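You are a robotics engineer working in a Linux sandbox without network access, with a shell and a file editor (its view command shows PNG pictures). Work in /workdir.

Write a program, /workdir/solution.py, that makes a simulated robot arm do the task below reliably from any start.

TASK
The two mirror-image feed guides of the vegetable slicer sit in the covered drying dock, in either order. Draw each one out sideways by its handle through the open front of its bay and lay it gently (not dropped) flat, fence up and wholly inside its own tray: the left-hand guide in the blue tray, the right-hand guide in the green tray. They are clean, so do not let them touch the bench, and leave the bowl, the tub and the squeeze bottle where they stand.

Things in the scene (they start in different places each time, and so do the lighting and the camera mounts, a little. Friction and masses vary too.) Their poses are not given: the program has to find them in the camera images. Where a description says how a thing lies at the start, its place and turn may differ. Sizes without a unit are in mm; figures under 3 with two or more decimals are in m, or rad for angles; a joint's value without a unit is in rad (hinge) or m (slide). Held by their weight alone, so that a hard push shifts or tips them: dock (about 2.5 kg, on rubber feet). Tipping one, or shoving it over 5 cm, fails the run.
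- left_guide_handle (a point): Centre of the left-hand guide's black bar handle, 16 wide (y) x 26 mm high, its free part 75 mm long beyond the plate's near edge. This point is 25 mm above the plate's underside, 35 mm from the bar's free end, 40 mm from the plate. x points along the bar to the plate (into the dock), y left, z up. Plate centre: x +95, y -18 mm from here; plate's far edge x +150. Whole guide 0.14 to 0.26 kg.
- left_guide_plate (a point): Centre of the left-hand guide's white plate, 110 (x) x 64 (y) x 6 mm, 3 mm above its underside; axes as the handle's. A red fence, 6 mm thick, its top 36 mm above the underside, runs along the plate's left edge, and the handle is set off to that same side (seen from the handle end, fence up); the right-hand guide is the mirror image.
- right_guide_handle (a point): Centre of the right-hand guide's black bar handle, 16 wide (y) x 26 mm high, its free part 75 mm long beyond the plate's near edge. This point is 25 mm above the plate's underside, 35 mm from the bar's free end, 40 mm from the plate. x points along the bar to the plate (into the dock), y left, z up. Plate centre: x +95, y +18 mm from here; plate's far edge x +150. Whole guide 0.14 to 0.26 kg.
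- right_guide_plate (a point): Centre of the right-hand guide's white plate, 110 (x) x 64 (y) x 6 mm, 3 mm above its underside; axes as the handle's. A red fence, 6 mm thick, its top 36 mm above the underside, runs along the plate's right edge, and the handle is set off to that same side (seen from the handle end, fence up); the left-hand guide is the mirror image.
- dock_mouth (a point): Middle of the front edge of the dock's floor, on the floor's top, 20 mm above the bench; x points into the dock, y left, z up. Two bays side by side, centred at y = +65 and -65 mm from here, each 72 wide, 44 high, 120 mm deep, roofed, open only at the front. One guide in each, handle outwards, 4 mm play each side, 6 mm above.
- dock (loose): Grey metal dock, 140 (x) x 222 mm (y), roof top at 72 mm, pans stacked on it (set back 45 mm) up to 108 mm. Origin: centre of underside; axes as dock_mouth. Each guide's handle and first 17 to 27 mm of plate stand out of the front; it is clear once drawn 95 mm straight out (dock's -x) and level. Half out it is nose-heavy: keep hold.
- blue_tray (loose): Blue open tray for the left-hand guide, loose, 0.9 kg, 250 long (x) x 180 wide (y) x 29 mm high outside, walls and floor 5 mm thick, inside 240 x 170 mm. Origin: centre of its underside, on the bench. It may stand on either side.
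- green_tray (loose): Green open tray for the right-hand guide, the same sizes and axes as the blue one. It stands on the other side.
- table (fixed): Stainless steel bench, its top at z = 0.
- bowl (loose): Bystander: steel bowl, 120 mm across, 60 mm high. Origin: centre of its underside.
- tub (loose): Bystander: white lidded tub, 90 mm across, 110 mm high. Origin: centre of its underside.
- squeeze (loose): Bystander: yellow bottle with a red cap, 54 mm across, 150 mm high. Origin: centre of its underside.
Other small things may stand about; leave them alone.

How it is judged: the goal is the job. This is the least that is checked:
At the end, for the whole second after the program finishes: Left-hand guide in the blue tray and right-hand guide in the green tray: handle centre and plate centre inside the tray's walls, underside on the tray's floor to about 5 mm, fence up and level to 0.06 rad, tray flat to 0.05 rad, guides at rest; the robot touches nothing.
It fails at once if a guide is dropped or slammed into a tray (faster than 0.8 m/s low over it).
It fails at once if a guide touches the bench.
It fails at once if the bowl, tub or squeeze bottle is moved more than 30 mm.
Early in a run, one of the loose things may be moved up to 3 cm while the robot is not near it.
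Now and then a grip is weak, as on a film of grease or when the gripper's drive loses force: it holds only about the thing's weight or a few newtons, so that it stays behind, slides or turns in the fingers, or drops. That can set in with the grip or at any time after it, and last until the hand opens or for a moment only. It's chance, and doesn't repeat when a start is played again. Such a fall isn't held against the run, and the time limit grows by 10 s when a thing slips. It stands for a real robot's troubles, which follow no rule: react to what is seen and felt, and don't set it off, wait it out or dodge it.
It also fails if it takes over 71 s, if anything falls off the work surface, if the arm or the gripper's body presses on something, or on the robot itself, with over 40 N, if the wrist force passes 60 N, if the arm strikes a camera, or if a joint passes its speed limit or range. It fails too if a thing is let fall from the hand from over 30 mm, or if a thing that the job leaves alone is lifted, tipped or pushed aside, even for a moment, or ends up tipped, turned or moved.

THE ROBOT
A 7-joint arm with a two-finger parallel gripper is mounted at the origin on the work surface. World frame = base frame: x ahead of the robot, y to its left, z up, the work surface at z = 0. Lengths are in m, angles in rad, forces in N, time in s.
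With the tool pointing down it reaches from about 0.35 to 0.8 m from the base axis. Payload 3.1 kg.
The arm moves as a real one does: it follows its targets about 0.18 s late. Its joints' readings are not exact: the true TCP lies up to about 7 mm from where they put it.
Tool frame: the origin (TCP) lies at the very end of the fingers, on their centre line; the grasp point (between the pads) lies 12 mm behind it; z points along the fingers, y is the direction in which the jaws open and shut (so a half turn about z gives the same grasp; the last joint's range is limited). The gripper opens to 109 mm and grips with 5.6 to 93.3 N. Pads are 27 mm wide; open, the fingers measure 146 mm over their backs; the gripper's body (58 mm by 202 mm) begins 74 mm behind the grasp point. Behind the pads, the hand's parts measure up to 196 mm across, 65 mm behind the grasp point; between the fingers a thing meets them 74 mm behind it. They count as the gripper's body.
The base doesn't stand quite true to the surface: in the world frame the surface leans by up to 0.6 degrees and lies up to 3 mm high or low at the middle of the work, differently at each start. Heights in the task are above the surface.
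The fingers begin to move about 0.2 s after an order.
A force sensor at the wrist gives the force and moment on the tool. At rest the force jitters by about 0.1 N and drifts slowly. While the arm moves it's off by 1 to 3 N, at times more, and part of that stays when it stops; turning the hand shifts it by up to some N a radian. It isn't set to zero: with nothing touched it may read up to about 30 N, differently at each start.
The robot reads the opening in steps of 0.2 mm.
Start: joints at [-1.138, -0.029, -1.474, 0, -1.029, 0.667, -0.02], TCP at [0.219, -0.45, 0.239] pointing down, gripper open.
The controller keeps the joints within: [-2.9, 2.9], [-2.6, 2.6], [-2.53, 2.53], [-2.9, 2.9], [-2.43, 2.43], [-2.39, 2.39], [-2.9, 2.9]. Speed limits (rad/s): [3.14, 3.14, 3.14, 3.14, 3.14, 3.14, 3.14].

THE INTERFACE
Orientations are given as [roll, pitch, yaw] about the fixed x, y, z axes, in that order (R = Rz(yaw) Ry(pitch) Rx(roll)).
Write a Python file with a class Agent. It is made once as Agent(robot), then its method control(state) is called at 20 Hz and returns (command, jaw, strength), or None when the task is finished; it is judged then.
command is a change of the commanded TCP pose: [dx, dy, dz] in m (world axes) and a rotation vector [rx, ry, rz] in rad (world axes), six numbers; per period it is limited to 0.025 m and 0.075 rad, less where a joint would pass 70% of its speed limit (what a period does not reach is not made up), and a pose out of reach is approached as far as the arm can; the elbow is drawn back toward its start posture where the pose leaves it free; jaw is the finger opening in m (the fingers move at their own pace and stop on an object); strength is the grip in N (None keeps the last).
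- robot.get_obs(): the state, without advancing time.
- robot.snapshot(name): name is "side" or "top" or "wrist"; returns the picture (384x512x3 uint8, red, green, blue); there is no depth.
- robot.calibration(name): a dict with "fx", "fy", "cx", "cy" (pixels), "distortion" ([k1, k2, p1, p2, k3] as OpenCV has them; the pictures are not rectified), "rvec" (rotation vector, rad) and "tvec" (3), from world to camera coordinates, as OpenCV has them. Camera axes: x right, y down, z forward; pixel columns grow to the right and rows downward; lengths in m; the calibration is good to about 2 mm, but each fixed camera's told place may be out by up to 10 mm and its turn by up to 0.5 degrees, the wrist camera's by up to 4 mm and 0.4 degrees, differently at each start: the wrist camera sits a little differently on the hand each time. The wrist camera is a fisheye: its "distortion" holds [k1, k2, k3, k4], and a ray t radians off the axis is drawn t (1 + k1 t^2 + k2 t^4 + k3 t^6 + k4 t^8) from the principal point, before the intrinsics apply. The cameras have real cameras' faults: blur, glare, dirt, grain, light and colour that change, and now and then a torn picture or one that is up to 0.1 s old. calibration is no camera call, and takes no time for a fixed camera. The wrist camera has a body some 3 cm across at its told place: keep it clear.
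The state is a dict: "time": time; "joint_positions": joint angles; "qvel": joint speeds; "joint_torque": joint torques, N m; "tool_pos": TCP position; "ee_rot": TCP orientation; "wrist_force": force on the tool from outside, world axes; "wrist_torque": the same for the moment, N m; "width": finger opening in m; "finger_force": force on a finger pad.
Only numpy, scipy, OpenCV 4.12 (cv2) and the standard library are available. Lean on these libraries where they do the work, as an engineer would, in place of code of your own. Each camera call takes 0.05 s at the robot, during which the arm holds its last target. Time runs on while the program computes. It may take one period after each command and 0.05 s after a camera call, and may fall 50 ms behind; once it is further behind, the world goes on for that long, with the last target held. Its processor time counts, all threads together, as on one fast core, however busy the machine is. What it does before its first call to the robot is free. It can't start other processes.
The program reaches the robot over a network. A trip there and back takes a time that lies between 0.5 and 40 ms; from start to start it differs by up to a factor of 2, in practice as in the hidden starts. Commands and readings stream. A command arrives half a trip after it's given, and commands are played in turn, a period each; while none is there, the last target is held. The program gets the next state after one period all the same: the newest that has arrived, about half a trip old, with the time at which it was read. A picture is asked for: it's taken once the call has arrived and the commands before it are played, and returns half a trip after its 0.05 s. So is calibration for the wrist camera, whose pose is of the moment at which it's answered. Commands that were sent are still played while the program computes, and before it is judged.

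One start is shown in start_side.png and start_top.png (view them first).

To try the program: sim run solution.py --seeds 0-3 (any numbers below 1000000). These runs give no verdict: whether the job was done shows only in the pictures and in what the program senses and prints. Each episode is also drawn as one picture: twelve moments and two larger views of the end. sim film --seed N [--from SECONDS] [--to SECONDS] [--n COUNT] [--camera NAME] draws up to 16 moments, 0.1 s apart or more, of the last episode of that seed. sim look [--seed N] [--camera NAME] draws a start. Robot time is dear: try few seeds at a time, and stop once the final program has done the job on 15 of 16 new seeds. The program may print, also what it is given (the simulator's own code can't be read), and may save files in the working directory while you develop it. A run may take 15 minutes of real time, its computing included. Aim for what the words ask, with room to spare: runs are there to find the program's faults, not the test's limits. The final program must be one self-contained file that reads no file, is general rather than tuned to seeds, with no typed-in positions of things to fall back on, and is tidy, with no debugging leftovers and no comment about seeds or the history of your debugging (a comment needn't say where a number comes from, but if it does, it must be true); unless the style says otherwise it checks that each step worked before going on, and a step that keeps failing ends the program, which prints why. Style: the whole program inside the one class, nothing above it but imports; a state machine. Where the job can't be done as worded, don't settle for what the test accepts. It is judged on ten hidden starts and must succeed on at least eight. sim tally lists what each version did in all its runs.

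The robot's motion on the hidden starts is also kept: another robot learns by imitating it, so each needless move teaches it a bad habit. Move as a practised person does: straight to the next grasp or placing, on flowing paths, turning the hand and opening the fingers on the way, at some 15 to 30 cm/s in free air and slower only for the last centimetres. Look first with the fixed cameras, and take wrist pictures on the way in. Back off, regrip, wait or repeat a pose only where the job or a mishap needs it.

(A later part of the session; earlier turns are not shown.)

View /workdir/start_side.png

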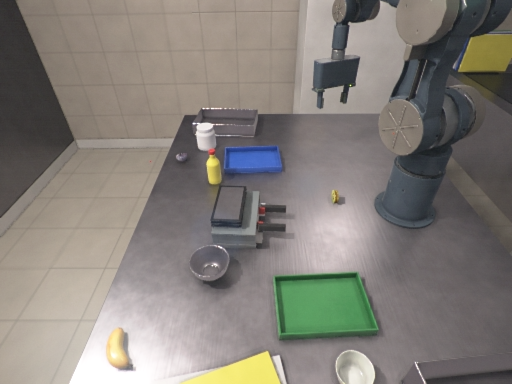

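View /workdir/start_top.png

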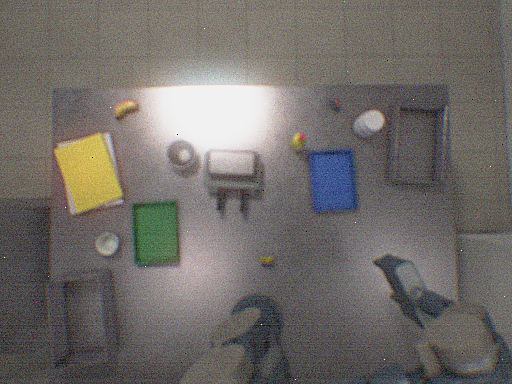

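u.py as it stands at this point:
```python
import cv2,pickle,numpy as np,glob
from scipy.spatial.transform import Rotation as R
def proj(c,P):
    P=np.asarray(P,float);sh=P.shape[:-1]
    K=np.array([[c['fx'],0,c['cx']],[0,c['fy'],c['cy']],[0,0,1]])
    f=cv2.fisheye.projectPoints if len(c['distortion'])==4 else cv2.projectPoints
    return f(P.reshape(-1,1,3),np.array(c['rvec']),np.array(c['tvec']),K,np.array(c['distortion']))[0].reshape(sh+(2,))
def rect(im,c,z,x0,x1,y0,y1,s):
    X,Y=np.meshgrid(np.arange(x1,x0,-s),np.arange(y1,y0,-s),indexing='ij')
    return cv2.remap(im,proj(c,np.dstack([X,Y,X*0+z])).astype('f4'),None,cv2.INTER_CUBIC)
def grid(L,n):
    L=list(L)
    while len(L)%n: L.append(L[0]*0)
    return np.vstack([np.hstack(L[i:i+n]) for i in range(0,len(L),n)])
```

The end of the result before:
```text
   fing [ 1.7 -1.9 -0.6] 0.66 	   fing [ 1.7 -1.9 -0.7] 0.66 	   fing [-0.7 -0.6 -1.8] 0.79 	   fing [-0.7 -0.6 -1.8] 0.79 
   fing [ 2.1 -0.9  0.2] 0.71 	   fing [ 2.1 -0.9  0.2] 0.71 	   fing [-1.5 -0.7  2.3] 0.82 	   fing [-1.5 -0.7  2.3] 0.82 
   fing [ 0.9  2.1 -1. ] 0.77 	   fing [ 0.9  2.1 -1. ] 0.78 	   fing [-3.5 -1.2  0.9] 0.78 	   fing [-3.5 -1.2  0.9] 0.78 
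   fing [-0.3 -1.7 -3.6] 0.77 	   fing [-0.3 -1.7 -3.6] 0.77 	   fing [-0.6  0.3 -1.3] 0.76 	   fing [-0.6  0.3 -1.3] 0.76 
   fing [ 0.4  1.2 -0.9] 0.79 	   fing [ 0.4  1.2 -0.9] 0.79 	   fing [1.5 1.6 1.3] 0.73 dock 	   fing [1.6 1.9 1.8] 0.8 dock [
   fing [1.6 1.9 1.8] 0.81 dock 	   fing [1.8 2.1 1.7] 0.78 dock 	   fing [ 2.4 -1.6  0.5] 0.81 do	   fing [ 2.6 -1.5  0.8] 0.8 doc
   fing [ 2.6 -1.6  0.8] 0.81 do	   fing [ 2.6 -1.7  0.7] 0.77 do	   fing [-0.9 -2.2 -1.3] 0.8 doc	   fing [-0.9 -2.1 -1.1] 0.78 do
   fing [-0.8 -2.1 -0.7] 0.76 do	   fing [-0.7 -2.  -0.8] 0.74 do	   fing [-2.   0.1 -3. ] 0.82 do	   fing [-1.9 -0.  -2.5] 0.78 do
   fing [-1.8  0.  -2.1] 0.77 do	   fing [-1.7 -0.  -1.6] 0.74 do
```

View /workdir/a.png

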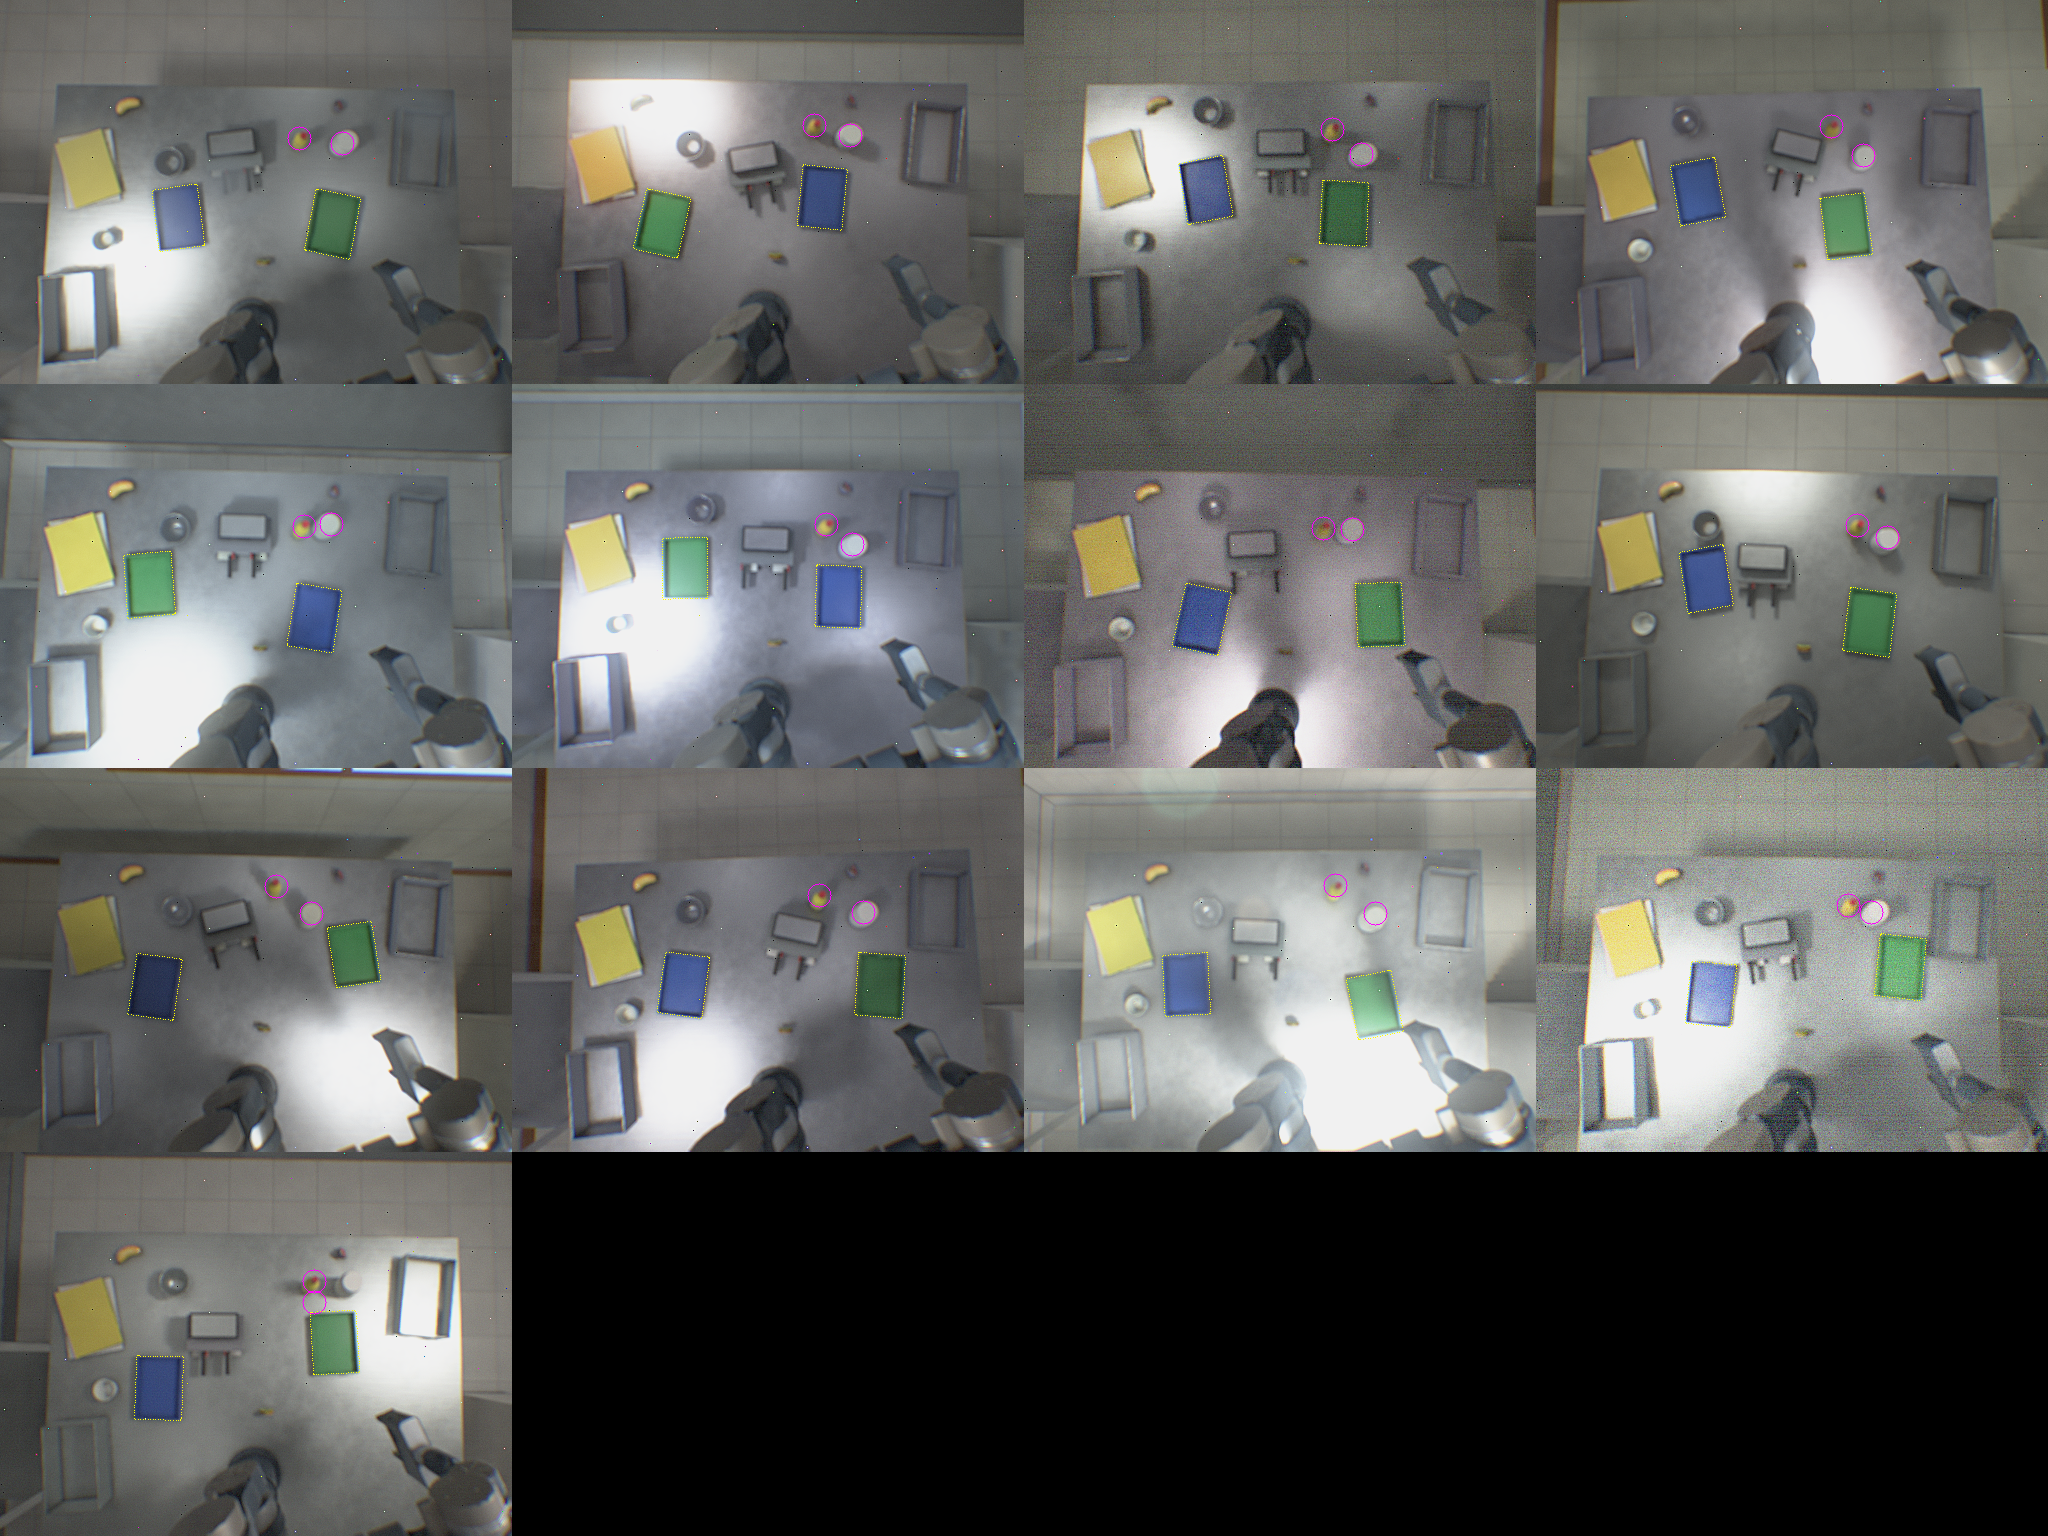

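```bash
cd /workdir; cat > main.txt <<'E'
    START_TCP = (0.219, -0.45, 0.239)
    GRASP = np.array([[-1, 0, 0, 0.016], [0, 1, 0, 0], [0, 0, -1, 0.014], [0, 0, 0, 1.0]])  # tool in guide
    GUIDE_NOSE = 0.150      # the plate's far edge, from the handle point
    JAW_OPEN = 0.044
    GRIP_FORCE, PIVOT_FORCE = 80.0, 12.0
    FAST, SLOW, DRAW, TOUCH = 0.27, 0.08, 0.11, 0.02    # speeds
    ACCELERATION = 0.6
    MAX_MISHAPS = 4         # per guide

    def __init__(self, robot):
        self.robot = robot
        cv2.setNumThreads(1)
        self.scatter = 2 * qmc.Sobol(6, scramble=False).random(2048) - 1
        xs, ys = self.CELL * np.arange(40, 180), self.CELL * np.arange(-130, 130)
        self.grid = np.stack(np.broadcast_arrays(xs[:, None], ys, 0.0), axis=-1)
        self.empty_dock = self.dock_shape()
        self.guides = [self.make_guide("left-hand", 1, 2, self.BLUE),
                       self.make_guide("right-hand", -1, 1, self.GREEN)]
        self.guide = None           # the guide being worked on
        self.held = None            # its pose in the tool frame
        self.dock = self.order = self.tall_things = None
        self.mount = self.wrist_lens = None
        self.state = self.target = self.path = self.rest_force = None
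        self.jaw, self.strength = 0.109, self.GRIP_FORCE
        self.machine = self.run()

    def make_guide(self, name, side, channel, tint):
        tray_shape = self.box_shape([((-0.125, 0.125), (-0.090, 0.090), (0, 0.029), tint)], 0.008)
        corners = list(itertools.product((0.040, self.GUIDE_NOSE), (-0.050 * side, 0.014 * side), [0]))
        return SimpleNamespace(
            name=name, side=side, shape=self.guide_shape(side), corners=np.array([*corners, (-0.035, 0, 0.012)]),
            pose=None, docked=True, placed=False, mishaps=0,
            tray=SimpleNamespace(shape=tray_shape, channel=channel, pose=None))

    def control(self, state):
        self.state = state
        return next(self.machine, None)

    def run(self):
        step = self.survey
        while step is not None:
            step = yield from step()

    def mishap(self, reason, remedy):
        """The state that deals with a failed step, or None once it has failed too often."""
        self.guide.mishaps += 1
        give_up = self.guide.mishaps > self.MAX_MISHAPS
        print(f"{'Stopping' if give_up else 'Recovering'}, {self.guide.name} guide: {reason}")
        return None if give_up else remedy

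    # ------------------------------------------------------------------ states

    def survey(self):
        """Find the things with the fixed cameras and true up the wrist camera on the fingertips."""
        for _ in range(3):
            views = self.fixed_views()
            self.dock, merit, self.order = self.scan_for_dock(views)
            merits = [merit]
            for guide in self.guides:
                guide.pose = self.dock @ self.seat(guide.side, self.order)
                guide.tray.pose, merit = self.scan_for_tray(views, guide.tray.channel)
                merits.append(merit)
            if min(merits) > 0.2 and self.calibrate_wrist():
                self.tall_things = [(self.scan_for_tub(views), 0.045), (self.scan_for_bottle(views), 0.027)]
                self.target = self.frame(self.START_TCP, self.UP * self.heading(self.tool_pose()))
                self.target = self.target @ self.frame(turn=(np.pi, 0, 0))
                self.guide = min(itertools.permutations(self.guides), key=self.tour_length)[0]
                return self.reach
            yield np.zeros(6), self.jaw, None
        print("Stopping: the cameras do not show the dock, both trays and the fingers")
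        return None

    def reach(self):
        """Swing over to the handle and down around it, aiming with the wrist camera on the way."""
        grasp = self.grasp_pose()
        start, end = self.target[:3, 3], grasp[:3, 3]
        arch = min(0.12, 0.5 * np.linalg.norm((end - start)[:2]))
        swing = [end + (0.06 + arch) * self.UP, end + 0.06 * self.UP]
        legs = []
        if start[2] < 0.08:
            legs = [([start + 0.04 * self.UP], self.FAST, None)]
            swing.insert(0, start + (0.07 + arch) * self.UP)
        self.plan([*legs, (swing, self.FAST, grasp), ([end], self.SLOW, None)])
        self.jaw = self.JAW_OPEN

        yield from self.follow(until=0.125)
        self.aim_at_handle()
        yield from self.follow(until=0.045)
        for _ in range(4):
            if self.aim_at_handle() and self.aim_error() < 0.010:
                break
            yield from self.pause(6)
        else:
            return self.mishap("its handle is not where expected", self.search)

        self.rest_force = self.state["wrist_force"]
        for command in self.follow():
            if np.linalg.norm(self.push()) > 10:
                return self.mishap("the fingers met something on the way down", self.search)
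            yield command
        return self.grip

    def grip(self):
        """Close on the handle. Meanwhile look at the tray again, for it may have been moved."""
        self.jaw, self.strength = 0.0, self.GRIP_FORCE
        yield from self.pause(1)
        self.rest_force = self.state["wrist_force"]
        self.refresh_tray()
        for _ in range(20):
            width = self.state["width"]
            yield from self.pause(1)
            if width < 0.024 and abs(self.state["width"] - width) < 0.0003:
                break
        if not self.holding():
            return self.mishap("the fingers missed its handle", self.search)
        self.held = np.linalg.inv(self.target) @ self.guide.pose
        if self.guide.docked:
            return self.draw
        self.track_held(self.wrist_view())
        self.plan_carry([([self.target[:3, 3] + 0.04 * self.UP], self.FAST, None)], self.target)
        return self.carry

    def draw(self):
        """Ease the guide off the bay's floor and draw it straight out, giving way to the walls."""
        x, y, _, _, pitch, _ = self.offset(self.dock, self.guide.pose)
        bay = self.seat(self.guide.side, self.order)[1, 3]
        y = bay + np.clip(y - bay, -0.001, 0.001)
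        clear = -self.GUIDE_NOSE - 0.010
        eased, out = (self.dock @ self.frame((depth, y, 0.0235)) @ np.linalg.inv(self.held)
                      for depth in (max(x - 0.010, clear + 0.005), clear))
        corner = out[:3, 3] - 0.018 * self.dock[:3, 0]
        self.plan_carry([([eased[:3, 3]], self.SLOW, eased), ([out[:3, 3]], self.DRAW, None),
                         ([corner, corner + 0.022 * self.UP], self.DRAW, None)], out)
        checked = False
        for command in self.follow(until=self.path.length - self.path.leg_ends[1]):
            yield command
            push = self.push()
            if not self.holding():
                return self.mishap("it left the fingers in the bay", self.search)
            if np.linalg.norm(push) > 20:
                return self.mishap("it jams in the bay", self.recover)
            for axis in self.dock[:3, 1:3].T:
                self.path.aim[:3] += 1e-4 * axis * (push @ axis - np.clip(push @ axis, -5, 5))
            if not checked and self.path.done > 0.045:
                checked = True
                if self.track_held(self.wrist_view()):
                    return self.mishap("it slips while being drawn", self.recover)
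        self.guide.docked = False
        return self.carry

    def carry(self):
        """Arc over to the tray, watching the guide in the fingers and then the tray below."""
        looks = [self.remaining() - 0.05, 0.10, 0.04]
        for command in self.follow(until=0.035):
            yield command
            if not self.holding():
                return self.mishap("it fell from the fingers", self.search)
            if looks and self.remaining() < looks[0]:
                looks.pop(0)
                view = self.wrist_view()
                if self.track_held(view):
                    return self.mishap("it moved in the fingers", self.recover)
                if self.remaining() < 0.10:
                    self.sight_tray(view, view.tool @ self.held)
                    self.aim(self.place_pose())
        return self.lower

    def lower(self):
        """Lower the guide until the tray's floor takes its weight."""
        self.rest_force = self.state["wrist_force"]
        if not (yield from self.touch_down()):
            return self.mishap("the tray's floor was not felt", self.recover)
        return self.release

    def release(self):
        """Let go, and check that the guide lies flat and wholly inside its tray."""
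        guide = self.guide
        yield from self.let_go()
        for _ in range(2):
            view = self.wrist_view()
            guide.pose, score = self.fit(view, guide.shape, guide.pose, (0.008, 0.008, 0.006, 0.05, 0.05, 0.05))
            self.sight_tray(view, guide.pose)
            guide.placed = score > self.GOOD_FIT and self.lies_in_tray()
            if guide.placed:
                break
        else:
            return self.mishap("it does not lie flat inside its tray", self.search)
        return self.next_job()

    def leave(self):
        """Lift the hand clear of the last guide."""
        self.plan([([self.target[:3, 3] + 0.07 * self.UP], self.FAST, None)])
        yield from self.follow()
        yield from self.pause(3)
        print("Both guides lie in their trays")
        return None

    def recover(self):
        yield from self.pause(20)
        self.wrist_view()
        return None

    def search(self):
        yield from self.pause(20)
        self.wrist_view()
        return None

    def next_job(self):
        self.guide = next((guide for guide in self.guides if not guide.placed), None)
        return self.reach if self.guide else self.leave

    # ------------------------------------------------------------------ sensing

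    def holding(self):
        return 0.008 < self.state["width"] < 0.024

    def push(self):
        return self.state["wrist_force"] - self.rest_force

    def calibrate_wrist(self):
        """Shift the wrist camera's told place so that the fingertips appear where they are."""
        self.wrist_lens = lens = self.robot.calibration("wrist")
        self.mount = np.linalg.inv(self.frame(lens["tvec"], lens["rvec"]) @ self.tool_pose(self.robot.get_obs()))
        view = self.wrist_view()
        fingers, _ = view.screens.pop()
        fingers.boxes, view.rows = [], self.WRIST_ROWS + 12
        seen, score = self.fit(view, fingers, view.tool, (0.007, 0.007, 0.005, 0, 0, 0))
        self.mount = np.linalg.inv(seen) @ view.pose
        return score > self.GOOD_FIT

    def sight_dock(self, view):
        """Update the dock's pose and, while both guides are seated, which bay holds which."""
        untouched = all(guide.docked and not guide.mishaps for guide in self.guides)
        pose, score = self.fit(view, self.loaded_dock_shape(self.order), self.dock,
                               (0.045, 0.045, 0.020, 0, 0, 0.15))
        if untouched and score < 0.42:
            other, other_score = self.fit(view, self.loaded_dock_shape(-self.order), self.dock,
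                                          (0.045, 0.045, 0.020, 0, 0, 0.15))
            if other_score > max(score + 0.05, self.GOOD_FIT):
                pose, self.order = other, -self.order
                for guide in self.guides:
                    guide.pose = self.dock @ self.seat(guide.side, self.order)
                self.guide = next(guide for guide in self.guides if guide is not self.guide)
        pose, score = self.fit(view, self.empty_dock, pose, (0.006, 0.005, 0.005, 0, 0, 0.02))
        if score < self.GOOD_FIT:
            return False
        for guide in self.guides:
            if guide.docked:
                guide.pose = pose @ np.linalg.inv(self.dock) @ guide.pose
        self.dock = pose
        return True

    def aim_at_handle(self):
        """Take a wrist picture and steer the path's end onto the handle. Says whether it was seen."""
        guide, view = self.guide, self.wrist_view()
        if guide.docked and not guide.mishaps:
            if not self.sight_dock(view):
                return False
            span = (0.009, 0.006, 0, 0, 0, 0.04)
        else:
            span = (0.012, 0.012, 0.004, 0.02, 0.02, 0.05)
        pose, score = self.fit(view, guide.shape, guide.pose, span, [(self.empty_dock, self.dock)])
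        seen = score > 0.8 * self.GOOD_FIT
        if seen:
            guide.pose = pose
        self.aim(self.grasp_pose())
        return seen

    def refresh_tray(self):
        """Locate the tray with whichever fixed cameras see it past the arm."""
        tray = self.guide.tray
        guess = self.frame(tray.pose[:3, 3] * (1, 1, 0), self.UP * self.heading(tray.pose))
        fits = [self.fit(view, tray.shape, guess, (0.045, 0.045, 0, 0, 0, 0.2)) for view in self.fixed_views()]
        steps = [self.offset(guess, pose) for pose, score in fits if score > self.GOOD_FIT]
        if steps:
            tray.pose = guess @ self.frame(*np.split(np.mean(steps, axis=0), 2))
        tray.pose[2, 3] = self.dock[2, 3]

    def sight_tray(self, view, guide_pose):
        tray = self.guide.tray
        pose, score = self.fit(view, tray.shape, tray.pose, (0.02, 0.03, 0.004, 0, 0, 0.05),
                               [(self.guide.shape, guide_pose), (self.empty_dock, self.dock)])
        if score > self.GOOD_FIT:
            tray.pose = pose

    def track_held(self, view):
        """Update the guide's pose in the fingers. Says whether it has slipped."""
        pose, score = self.fit(view, self.guide.shape, view.tool @ self.held, (0.012, 0.003, 0.006, 0.02, 0.08, 0.02),
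                               [(self.empty_dock, self.dock)])
        if score < 0.8 * self.GOOD_FIT:
            return True
        held = np.linalg.inv(view.tool) @ pose
        change = self.offset(self.held, held)
        self.held = held
        return abs(change[0]) > 0.008 or abs(change[4]) > 0.08

    def lies_in_tray(self):
        corners = self.apply(np.linalg.inv(self.guide.tray.pose) @ self.guide.pose, self.guide.corners)
        flat = self.guide.pose[2, 2] > np.cos(0.08) and corners[:4, 2].max() < 0.020
        return bool(flat and np.all(np.abs(corners[:, :2]) < (0.120, 0.085)))

    # ------------------------------------------------------------------ planning

    def tour_length(self, guides):
        stops = [self.target, *(pose for guide in guides for pose in (guide.pose, guide.tray.pose))]
        return np.linalg.norm(np.diff(np.array(stops)[:, :2, 3], axis=0), axis=1).sum()

    def grasp_pose(self):
        """The tool pose, pointing straight down, that takes the handle close to the plate."""
        heading = self.heading(self.dock if self.guide.docked else self.guide.pose)
        grasp = self.frame(turn=self.UP * heading) @ self.GRASP
        bar = self.apply(self.guide.pose, (self.GRASP[0, 3], 0, 0.025))
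        grasp[:3, 3] = bar + (self.GRASP[2, 3] - 0.025) * self.UP
        return grasp

    def place_pose(self):
        """The tool pose that holds the guide level just above the middle of its tray."""
        spot = self.frame((-0.0575, 0.009 * self.guide.side, 0.011))
        return self.guide.tray.pose @ spot @ np.linalg.inv(self.held)

    def plan_carry(self, legs, attitude):
        """Follow the given legs with the straightest arc to the tray that keeps clear of things."""
        start, place = legs[-1][0][-1], self.place_pose()
        end = place[:3, 3]
        over_start, over_end = (np.r_[point[:2], end[2] + 0.085] for point in (start, end))
        middle = 0.3 * over_start + 0.7 * over_end
        arcs = [(bow, [over_start, middle - bow * self.dock[:3, 0], over_end, end + 0.035 * self.UP])
                for bow in np.arange(0, 0.31, 0.03)]
        _, arc = min(arcs, key=lambda item: item[0] + 20 * self.crowding([start, *item[1]], attitude, place))
        self.plan([*legs, (arc, self.FAST, place), ([end], self.SLOW, None)])

    def crowding(self, controls, first, last):
        """How far the carried guide cuts into the margins round the dock, the tub and the bottle."""
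        points, distances = self.curve(controls)
        turns = self.turning(first, last, distances / distances[-1]).as_matrix()
        corners = self.guide.corners
        rim = self.apply(self.held, (corners[:, None] + corners).reshape(-1, 3) / 2)
        swept = (points[:, None] + rim @ turns.transpose(0, 2, 1)).reshape(-1, 3)
        beside = np.abs(self.apply(np.linalg.inv(self.dock), swept)[:, :2] - (0.070, 0)) - (0.070, 0.111)
        cuts = [0.020 - beside.max(axis=1).min()]
        cuts += [radius + 0.040 - np.linalg.norm((swept - centre)[:, :2], axis=1).min()
                 for centre, radius in self.tall_things]
        return np.clip(cuts, 0, None).sum()

    # ------------------------------------------------------------------ motion

    @staticmethod
    def curve(controls):
        """Points on a Bezier curve and the distance along it to each."""
        points = BPoly(np.array(controls)[:, None], [0, 1])(np.linspace(0, 1, 61))
        return points[1:], np.cumsum(np.linalg.norm(np.diff(points, axis=0), axis=1) + 1e-7)

    @staticmethod
    def turning(first, last, shares):
        """Attitudes along a leg: a smooth turn that is over by three quarters of the way."""
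        shares = np.minimum(shares / 0.75, 1)
        ends = Rotation.from_matrix([first[:3, :3], last[:3, :3]])
        return Slerp([0, 1], ends)(shares ** 2 * (3 - 2 * shares))

    def plan(self, legs):
        """Start one flowing path. A leg is (Bezier control points, speed, attitude to turn to or None)."""
        attitude = self.target
        points, distances, limits, leg_ends = [attitude[:3, 3]], [0.0], [self.FAST], []
        turns = [Rotation.from_matrix(attitude[:3, :3])]
        for controls, speed, goal in legs:
            goal = attitude if goal is None else goal
            leg, along = self.curve([points[-1], *controls])
            turns.append(self.turning(attitude, goal, along / along[-1]))
            points.extend(leg)
            distances.extend(distances[-1] + along)
            limits.extend([speed] * len(leg))
            leg_ends.append(distances[-1])
            attitude = goal
        turns, distances, limits = Rotation.concatenate(turns), np.array(distances), np.array(limits)
        angles = (turns[1:] * turns[:-1].inv()).magnitude()
        limits[1:] = np.minimum(limits[1:], self.TURN_RATE * np.diff(distances) / (angles + 1e-9))
        limits[-1] = self.TOUCH
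        braking = 2 * self.ACCELERATION * distances
        limits = np.sqrt(np.minimum.accumulate((limits ** 2 + braking)[::-1])[::-1] - braking)
        self.path = SimpleNamespace(
            place=make_interp_spline(distances, points, k=1), limit=make_interp_spline(distances, limits, k=1),
            turn=Slerp(distances, turns), length=distances[-1], leg_ends=leg_ends,
            done=0.0, speed=0.0, trim=np.zeros(6), aim=np.zeros(6))

    def aim(self, pose):
        """Shift the rest of the path so that it ends in the given pose."""
        path = self.path
        turn = Rotation.from_matrix(pose[:3, :3]) * path.turn(path.length).inv()
        path.aim = np.r_[pose[:3, 3] - path.place(path.length), turn.as_rotvec()]

    def aim_error(self):
        return np.linalg.norm((self.path.aim - self.path.trim) * (1, 1, 0.5, 0.1, 0.1, 0.1))

    def remaining(self):
        return self.path.length - self.path.done

    def command(self):
        """The command that brings the target to the path's present point, easing in the aim."""
        path = self.path
        most = np.repeat((0.005, 0.02), 3)
        path.trim += np.clip(0.3 * (path.aim - path.trim), -most, most)
        place = path.place(path.done) + path.trim[:3]
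        turn = Rotation.from_rotvec(path.trim[3:]) * path.turn(path.done)
        step = np.r_[place - self.target[:3, 3], (turn * Rotation.from_matrix(self.target[:3, :3]).inv()).as_rotvec()]
        self.target = self.frame(place, turn.as_rotvec())
        return step, self.jaw, self.strength

    def follow(self, until=0.0):
        """Move along the path until only the given length of it is left."""
        path = self.path
        while self.remaining() > until:
            ahead = min(path.done + 0.5 * path.speed * self.PERIOD, path.length)
            path.speed = min(path.speed + self.ACCELERATION * self.PERIOD, float(path.limit(ahead)))
            path.done = min(path.done + path.speed * self.PERIOD, path.length)
            yield self.command()

    def pause(self, periods):
        self.path.speed = 0.0
        for _ in range(periods):
            yield self.command()

    def touch_down(self):
        """Finish the path and creep on down to a touch, then take the load off. Says whether one came."""
        for command in itertools.chain(self.follow(), self.creep(0.022)):
            yield command
            if self.push()[2] > 4.5:
                self.path.trim[2] += self.state["tool_pos"][2] - self.target[2, 3]
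                self.path.aim = self.path.trim.copy()
                return True
        return False

    def creep(self, depth):
        for _ in range(round(depth / (self.TOUCH * self.PERIOD))):
            self.path.trim[2] -= self.TOUCH * self.PERIOD
            self.path.aim[2] -= self.TOUCH * self.PERIOD
            yield self.command()

    def let_go(self):
        if self.held is not None:
            self.guide.pose, self.held = self.tool_pose() @ self.held, None
        self.jaw = self.JAW_OPEN
        for command in self.pause(20):
            yield command
            if self.state["width"] > 0.026:
                break

E
sed -i 's/from scipy.interpolate import BPoly/from scipy.interpolate import BPoly, make_interp_spline/; /cKDTree/d; s/import Rotation/import Rotation, Slerp/' head.txt
sed -i 's/    ACCELERATION = 0.6/    ACCELERATION, TURN_RATE = 0.6, 1.0/' main.txt
cat head.txt main.txt vision.txt > solution.py
cat > wrap.txt <<'E'

import pickle, os, time as _t
np.set_printoptions(suppress=True,linewidth=200,precision=1)
Base=Agent
class _Rob:
    def __init__(s,r): s.r=r; s.last=None
    def __getattr__(s,k): return getattr(s.r,k)
class Agent(Base):
    def __init__(s,r):
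        super().__init__(r); s.log=[]; s.views=[]; s.fits=[]; s.sname=''; s.msgs=[]
    def run(s):
        step=s.survey
        while step is not None:
            s.sname=step.__name__; s.msgs.append('%s@%.1f'%(s.sname,s.state['time']))
            step=yield from step()
    def make_view(s,pic,lens,pose=None):
        v=super().make_view(pic,lens,pose); v.pic=pic; v.i=len(s.views); v.t=s.state['time']; v.sname=s.sname; v.st=s.state; s.views.append(v); return v
    def fit(s,v,sh,g,span,screens=(),**k):
        p,sc=super().fit(v,sh,g,span,screens,**k); s.fits.append((v.i,sh,g,span,screens,p,sc)); return p,sc
    def inject(s,c): return c
    def control(s,st):
        try: c=super().control(st)
        except Exception:
            import traceback; print(traceback.format_exc()); c=None
        if c is not None: c=s.inject(c)
        s.log.append((s.sname,st,s.target,c))
        if c is None:
            name='d/r%s_%d.pkl'%(TAG,abs(s.log[0][1]['wrist_force'][0])*1000)
            for v in s.views: del v.image
            pickle.dump(dict(log=s.log,views=s.views,fits=s.fits,mount=s.mount,tall=s.tall_things),open(name,'wb')); print(name,' '.join(s.msgs))
        return c
E
cat > go.sh <<'E'
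# go.sh tag seeds [extra]
(cat solution.py; echo "TAG='$1'"; cat wrap.txt $3) > dev.py; sim run dev.py --seeds $2
E
cat > an.py <<'E'
from u import *
import sys
from solution import Agent
np.set_printoptions(suppress=True,linewidth=220,precision=1)
A=Agent(None)
def load(fn):
    d=pickle.load(open(fn,'rb'))
    for v in d['views']: v.image=A.make_view(v.pic,v.lens,v.pose).image
    return d
def f(p): return np.r_[p[:3,3],R.from_matrix(p[:3,:3]).as_euler('xyz')]*1e3
def kind(sh): return {0:'fing',1:'tray'}.get(len(sh.boxes)) or ('dockL' if len(sh.boxes)>3 else 'dock' if sh.boxes[0][0,0]==0 else 'guide')
def draw(im,v,sh,p,scr=()):
    r=A.visible_outline(v,sh,p,scr)
    if len(r):
      for q in A.project(v,A.apply(p,r[:,0])): cv2.circle(im,tuple((q+.5).astype(int).tolist()),0,(255,255,0),-1)
if __name__=='__main__':
  d=load(sys.argv[1]);m=sys.argv[2]
  if 'f' in m:
    ims={}
    for i,sh,g,span,scr,p,sc in d['fits']:
        v=d['views'][i];print(i,'%.2f'%v.t,v.sname,kind(sh),f(p),'d',A.offset(g,p)*1e3,'%.2f'%sc)
        if kind(sh)!='dockL': draw(ims.setdefault(i,v.pic.copy()),v,sh,p,scr)
    L=[cv2.putText(ims.get(v.i,v.pic.copy())[:(280 if hasattr(v,'tool') else 340)][-280:].copy(),f'{v.i} {v.sname}',(5,270),0,.6,(255,0,255),2) for v in d['views'][3:]]
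    cv2.imwrite('a.png',grid(L,4)[...,::-1])
  if 'l' in m:
    F0=d['log'][0][1]['wrist_force'];T0=None
    for n,st,tg,c in d['log']:
        if float(sys.argv[3])<=st['time']<=float(sys.argv[4]):
            if T0 is None: T0=st['wrist_torque'];F0=st['wrist_force']
            print('%.2f'%st['time'],n,st['tool_pos']*1e3,(st['tool_pos']-tg[:3,3])*1e3,'F',st['wrist_force']-F0,'T',(st['wrist_torque']-T0)@tg[:3,:3]*100,'%.1f %.1f'%(st['width']*1e3,st['finger_force']))
E
bash go.sh a 0-1
```

```text
seed 0: ran (18.53 s, 0.28 s of it while the program computed)
  peaks (forces smoothed over 0.04 s; joint_speed as a share of its limit): {'wrist_N': 8.98, 'joint_speed': 0.26}
  printed:
    Both guides lie in their trays
    d/ra_6409.pkl survey@0.0 reach@0.4 grip@4.1 draw@4.6 carry@5.7 lower@7.7 release@8.2 reach@8.6 grip@11.4 draw@11.9 carry@13.0 lower@15.3 release@16.0 leave@16.4
seed 1: ran (18.92 s, 0.22 s of it while the program computed)
  peaks (forces smoothed over 0.04 s; joint_speed as a share of its limit): {'wrist_N': 8.35, 'joint_speed': 0.21}
  printed:
    Both guides lie in their trays
    d/ra_1938.pkl survey@0.0 reach@0.4 grip@3.9 draw@4.4 carry@5.5 lower@7.3 release@8.0 reach@8.3 grip@12.1 draw@12.6 carry@13.6 lower@15.6 release@16.4 leave@16.8
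seed 0 drawn, picture: /workdir/pics/film_15_0.png
seed 1 drawn, picture: /workdir/pics/film_15_1.png
2 run
```

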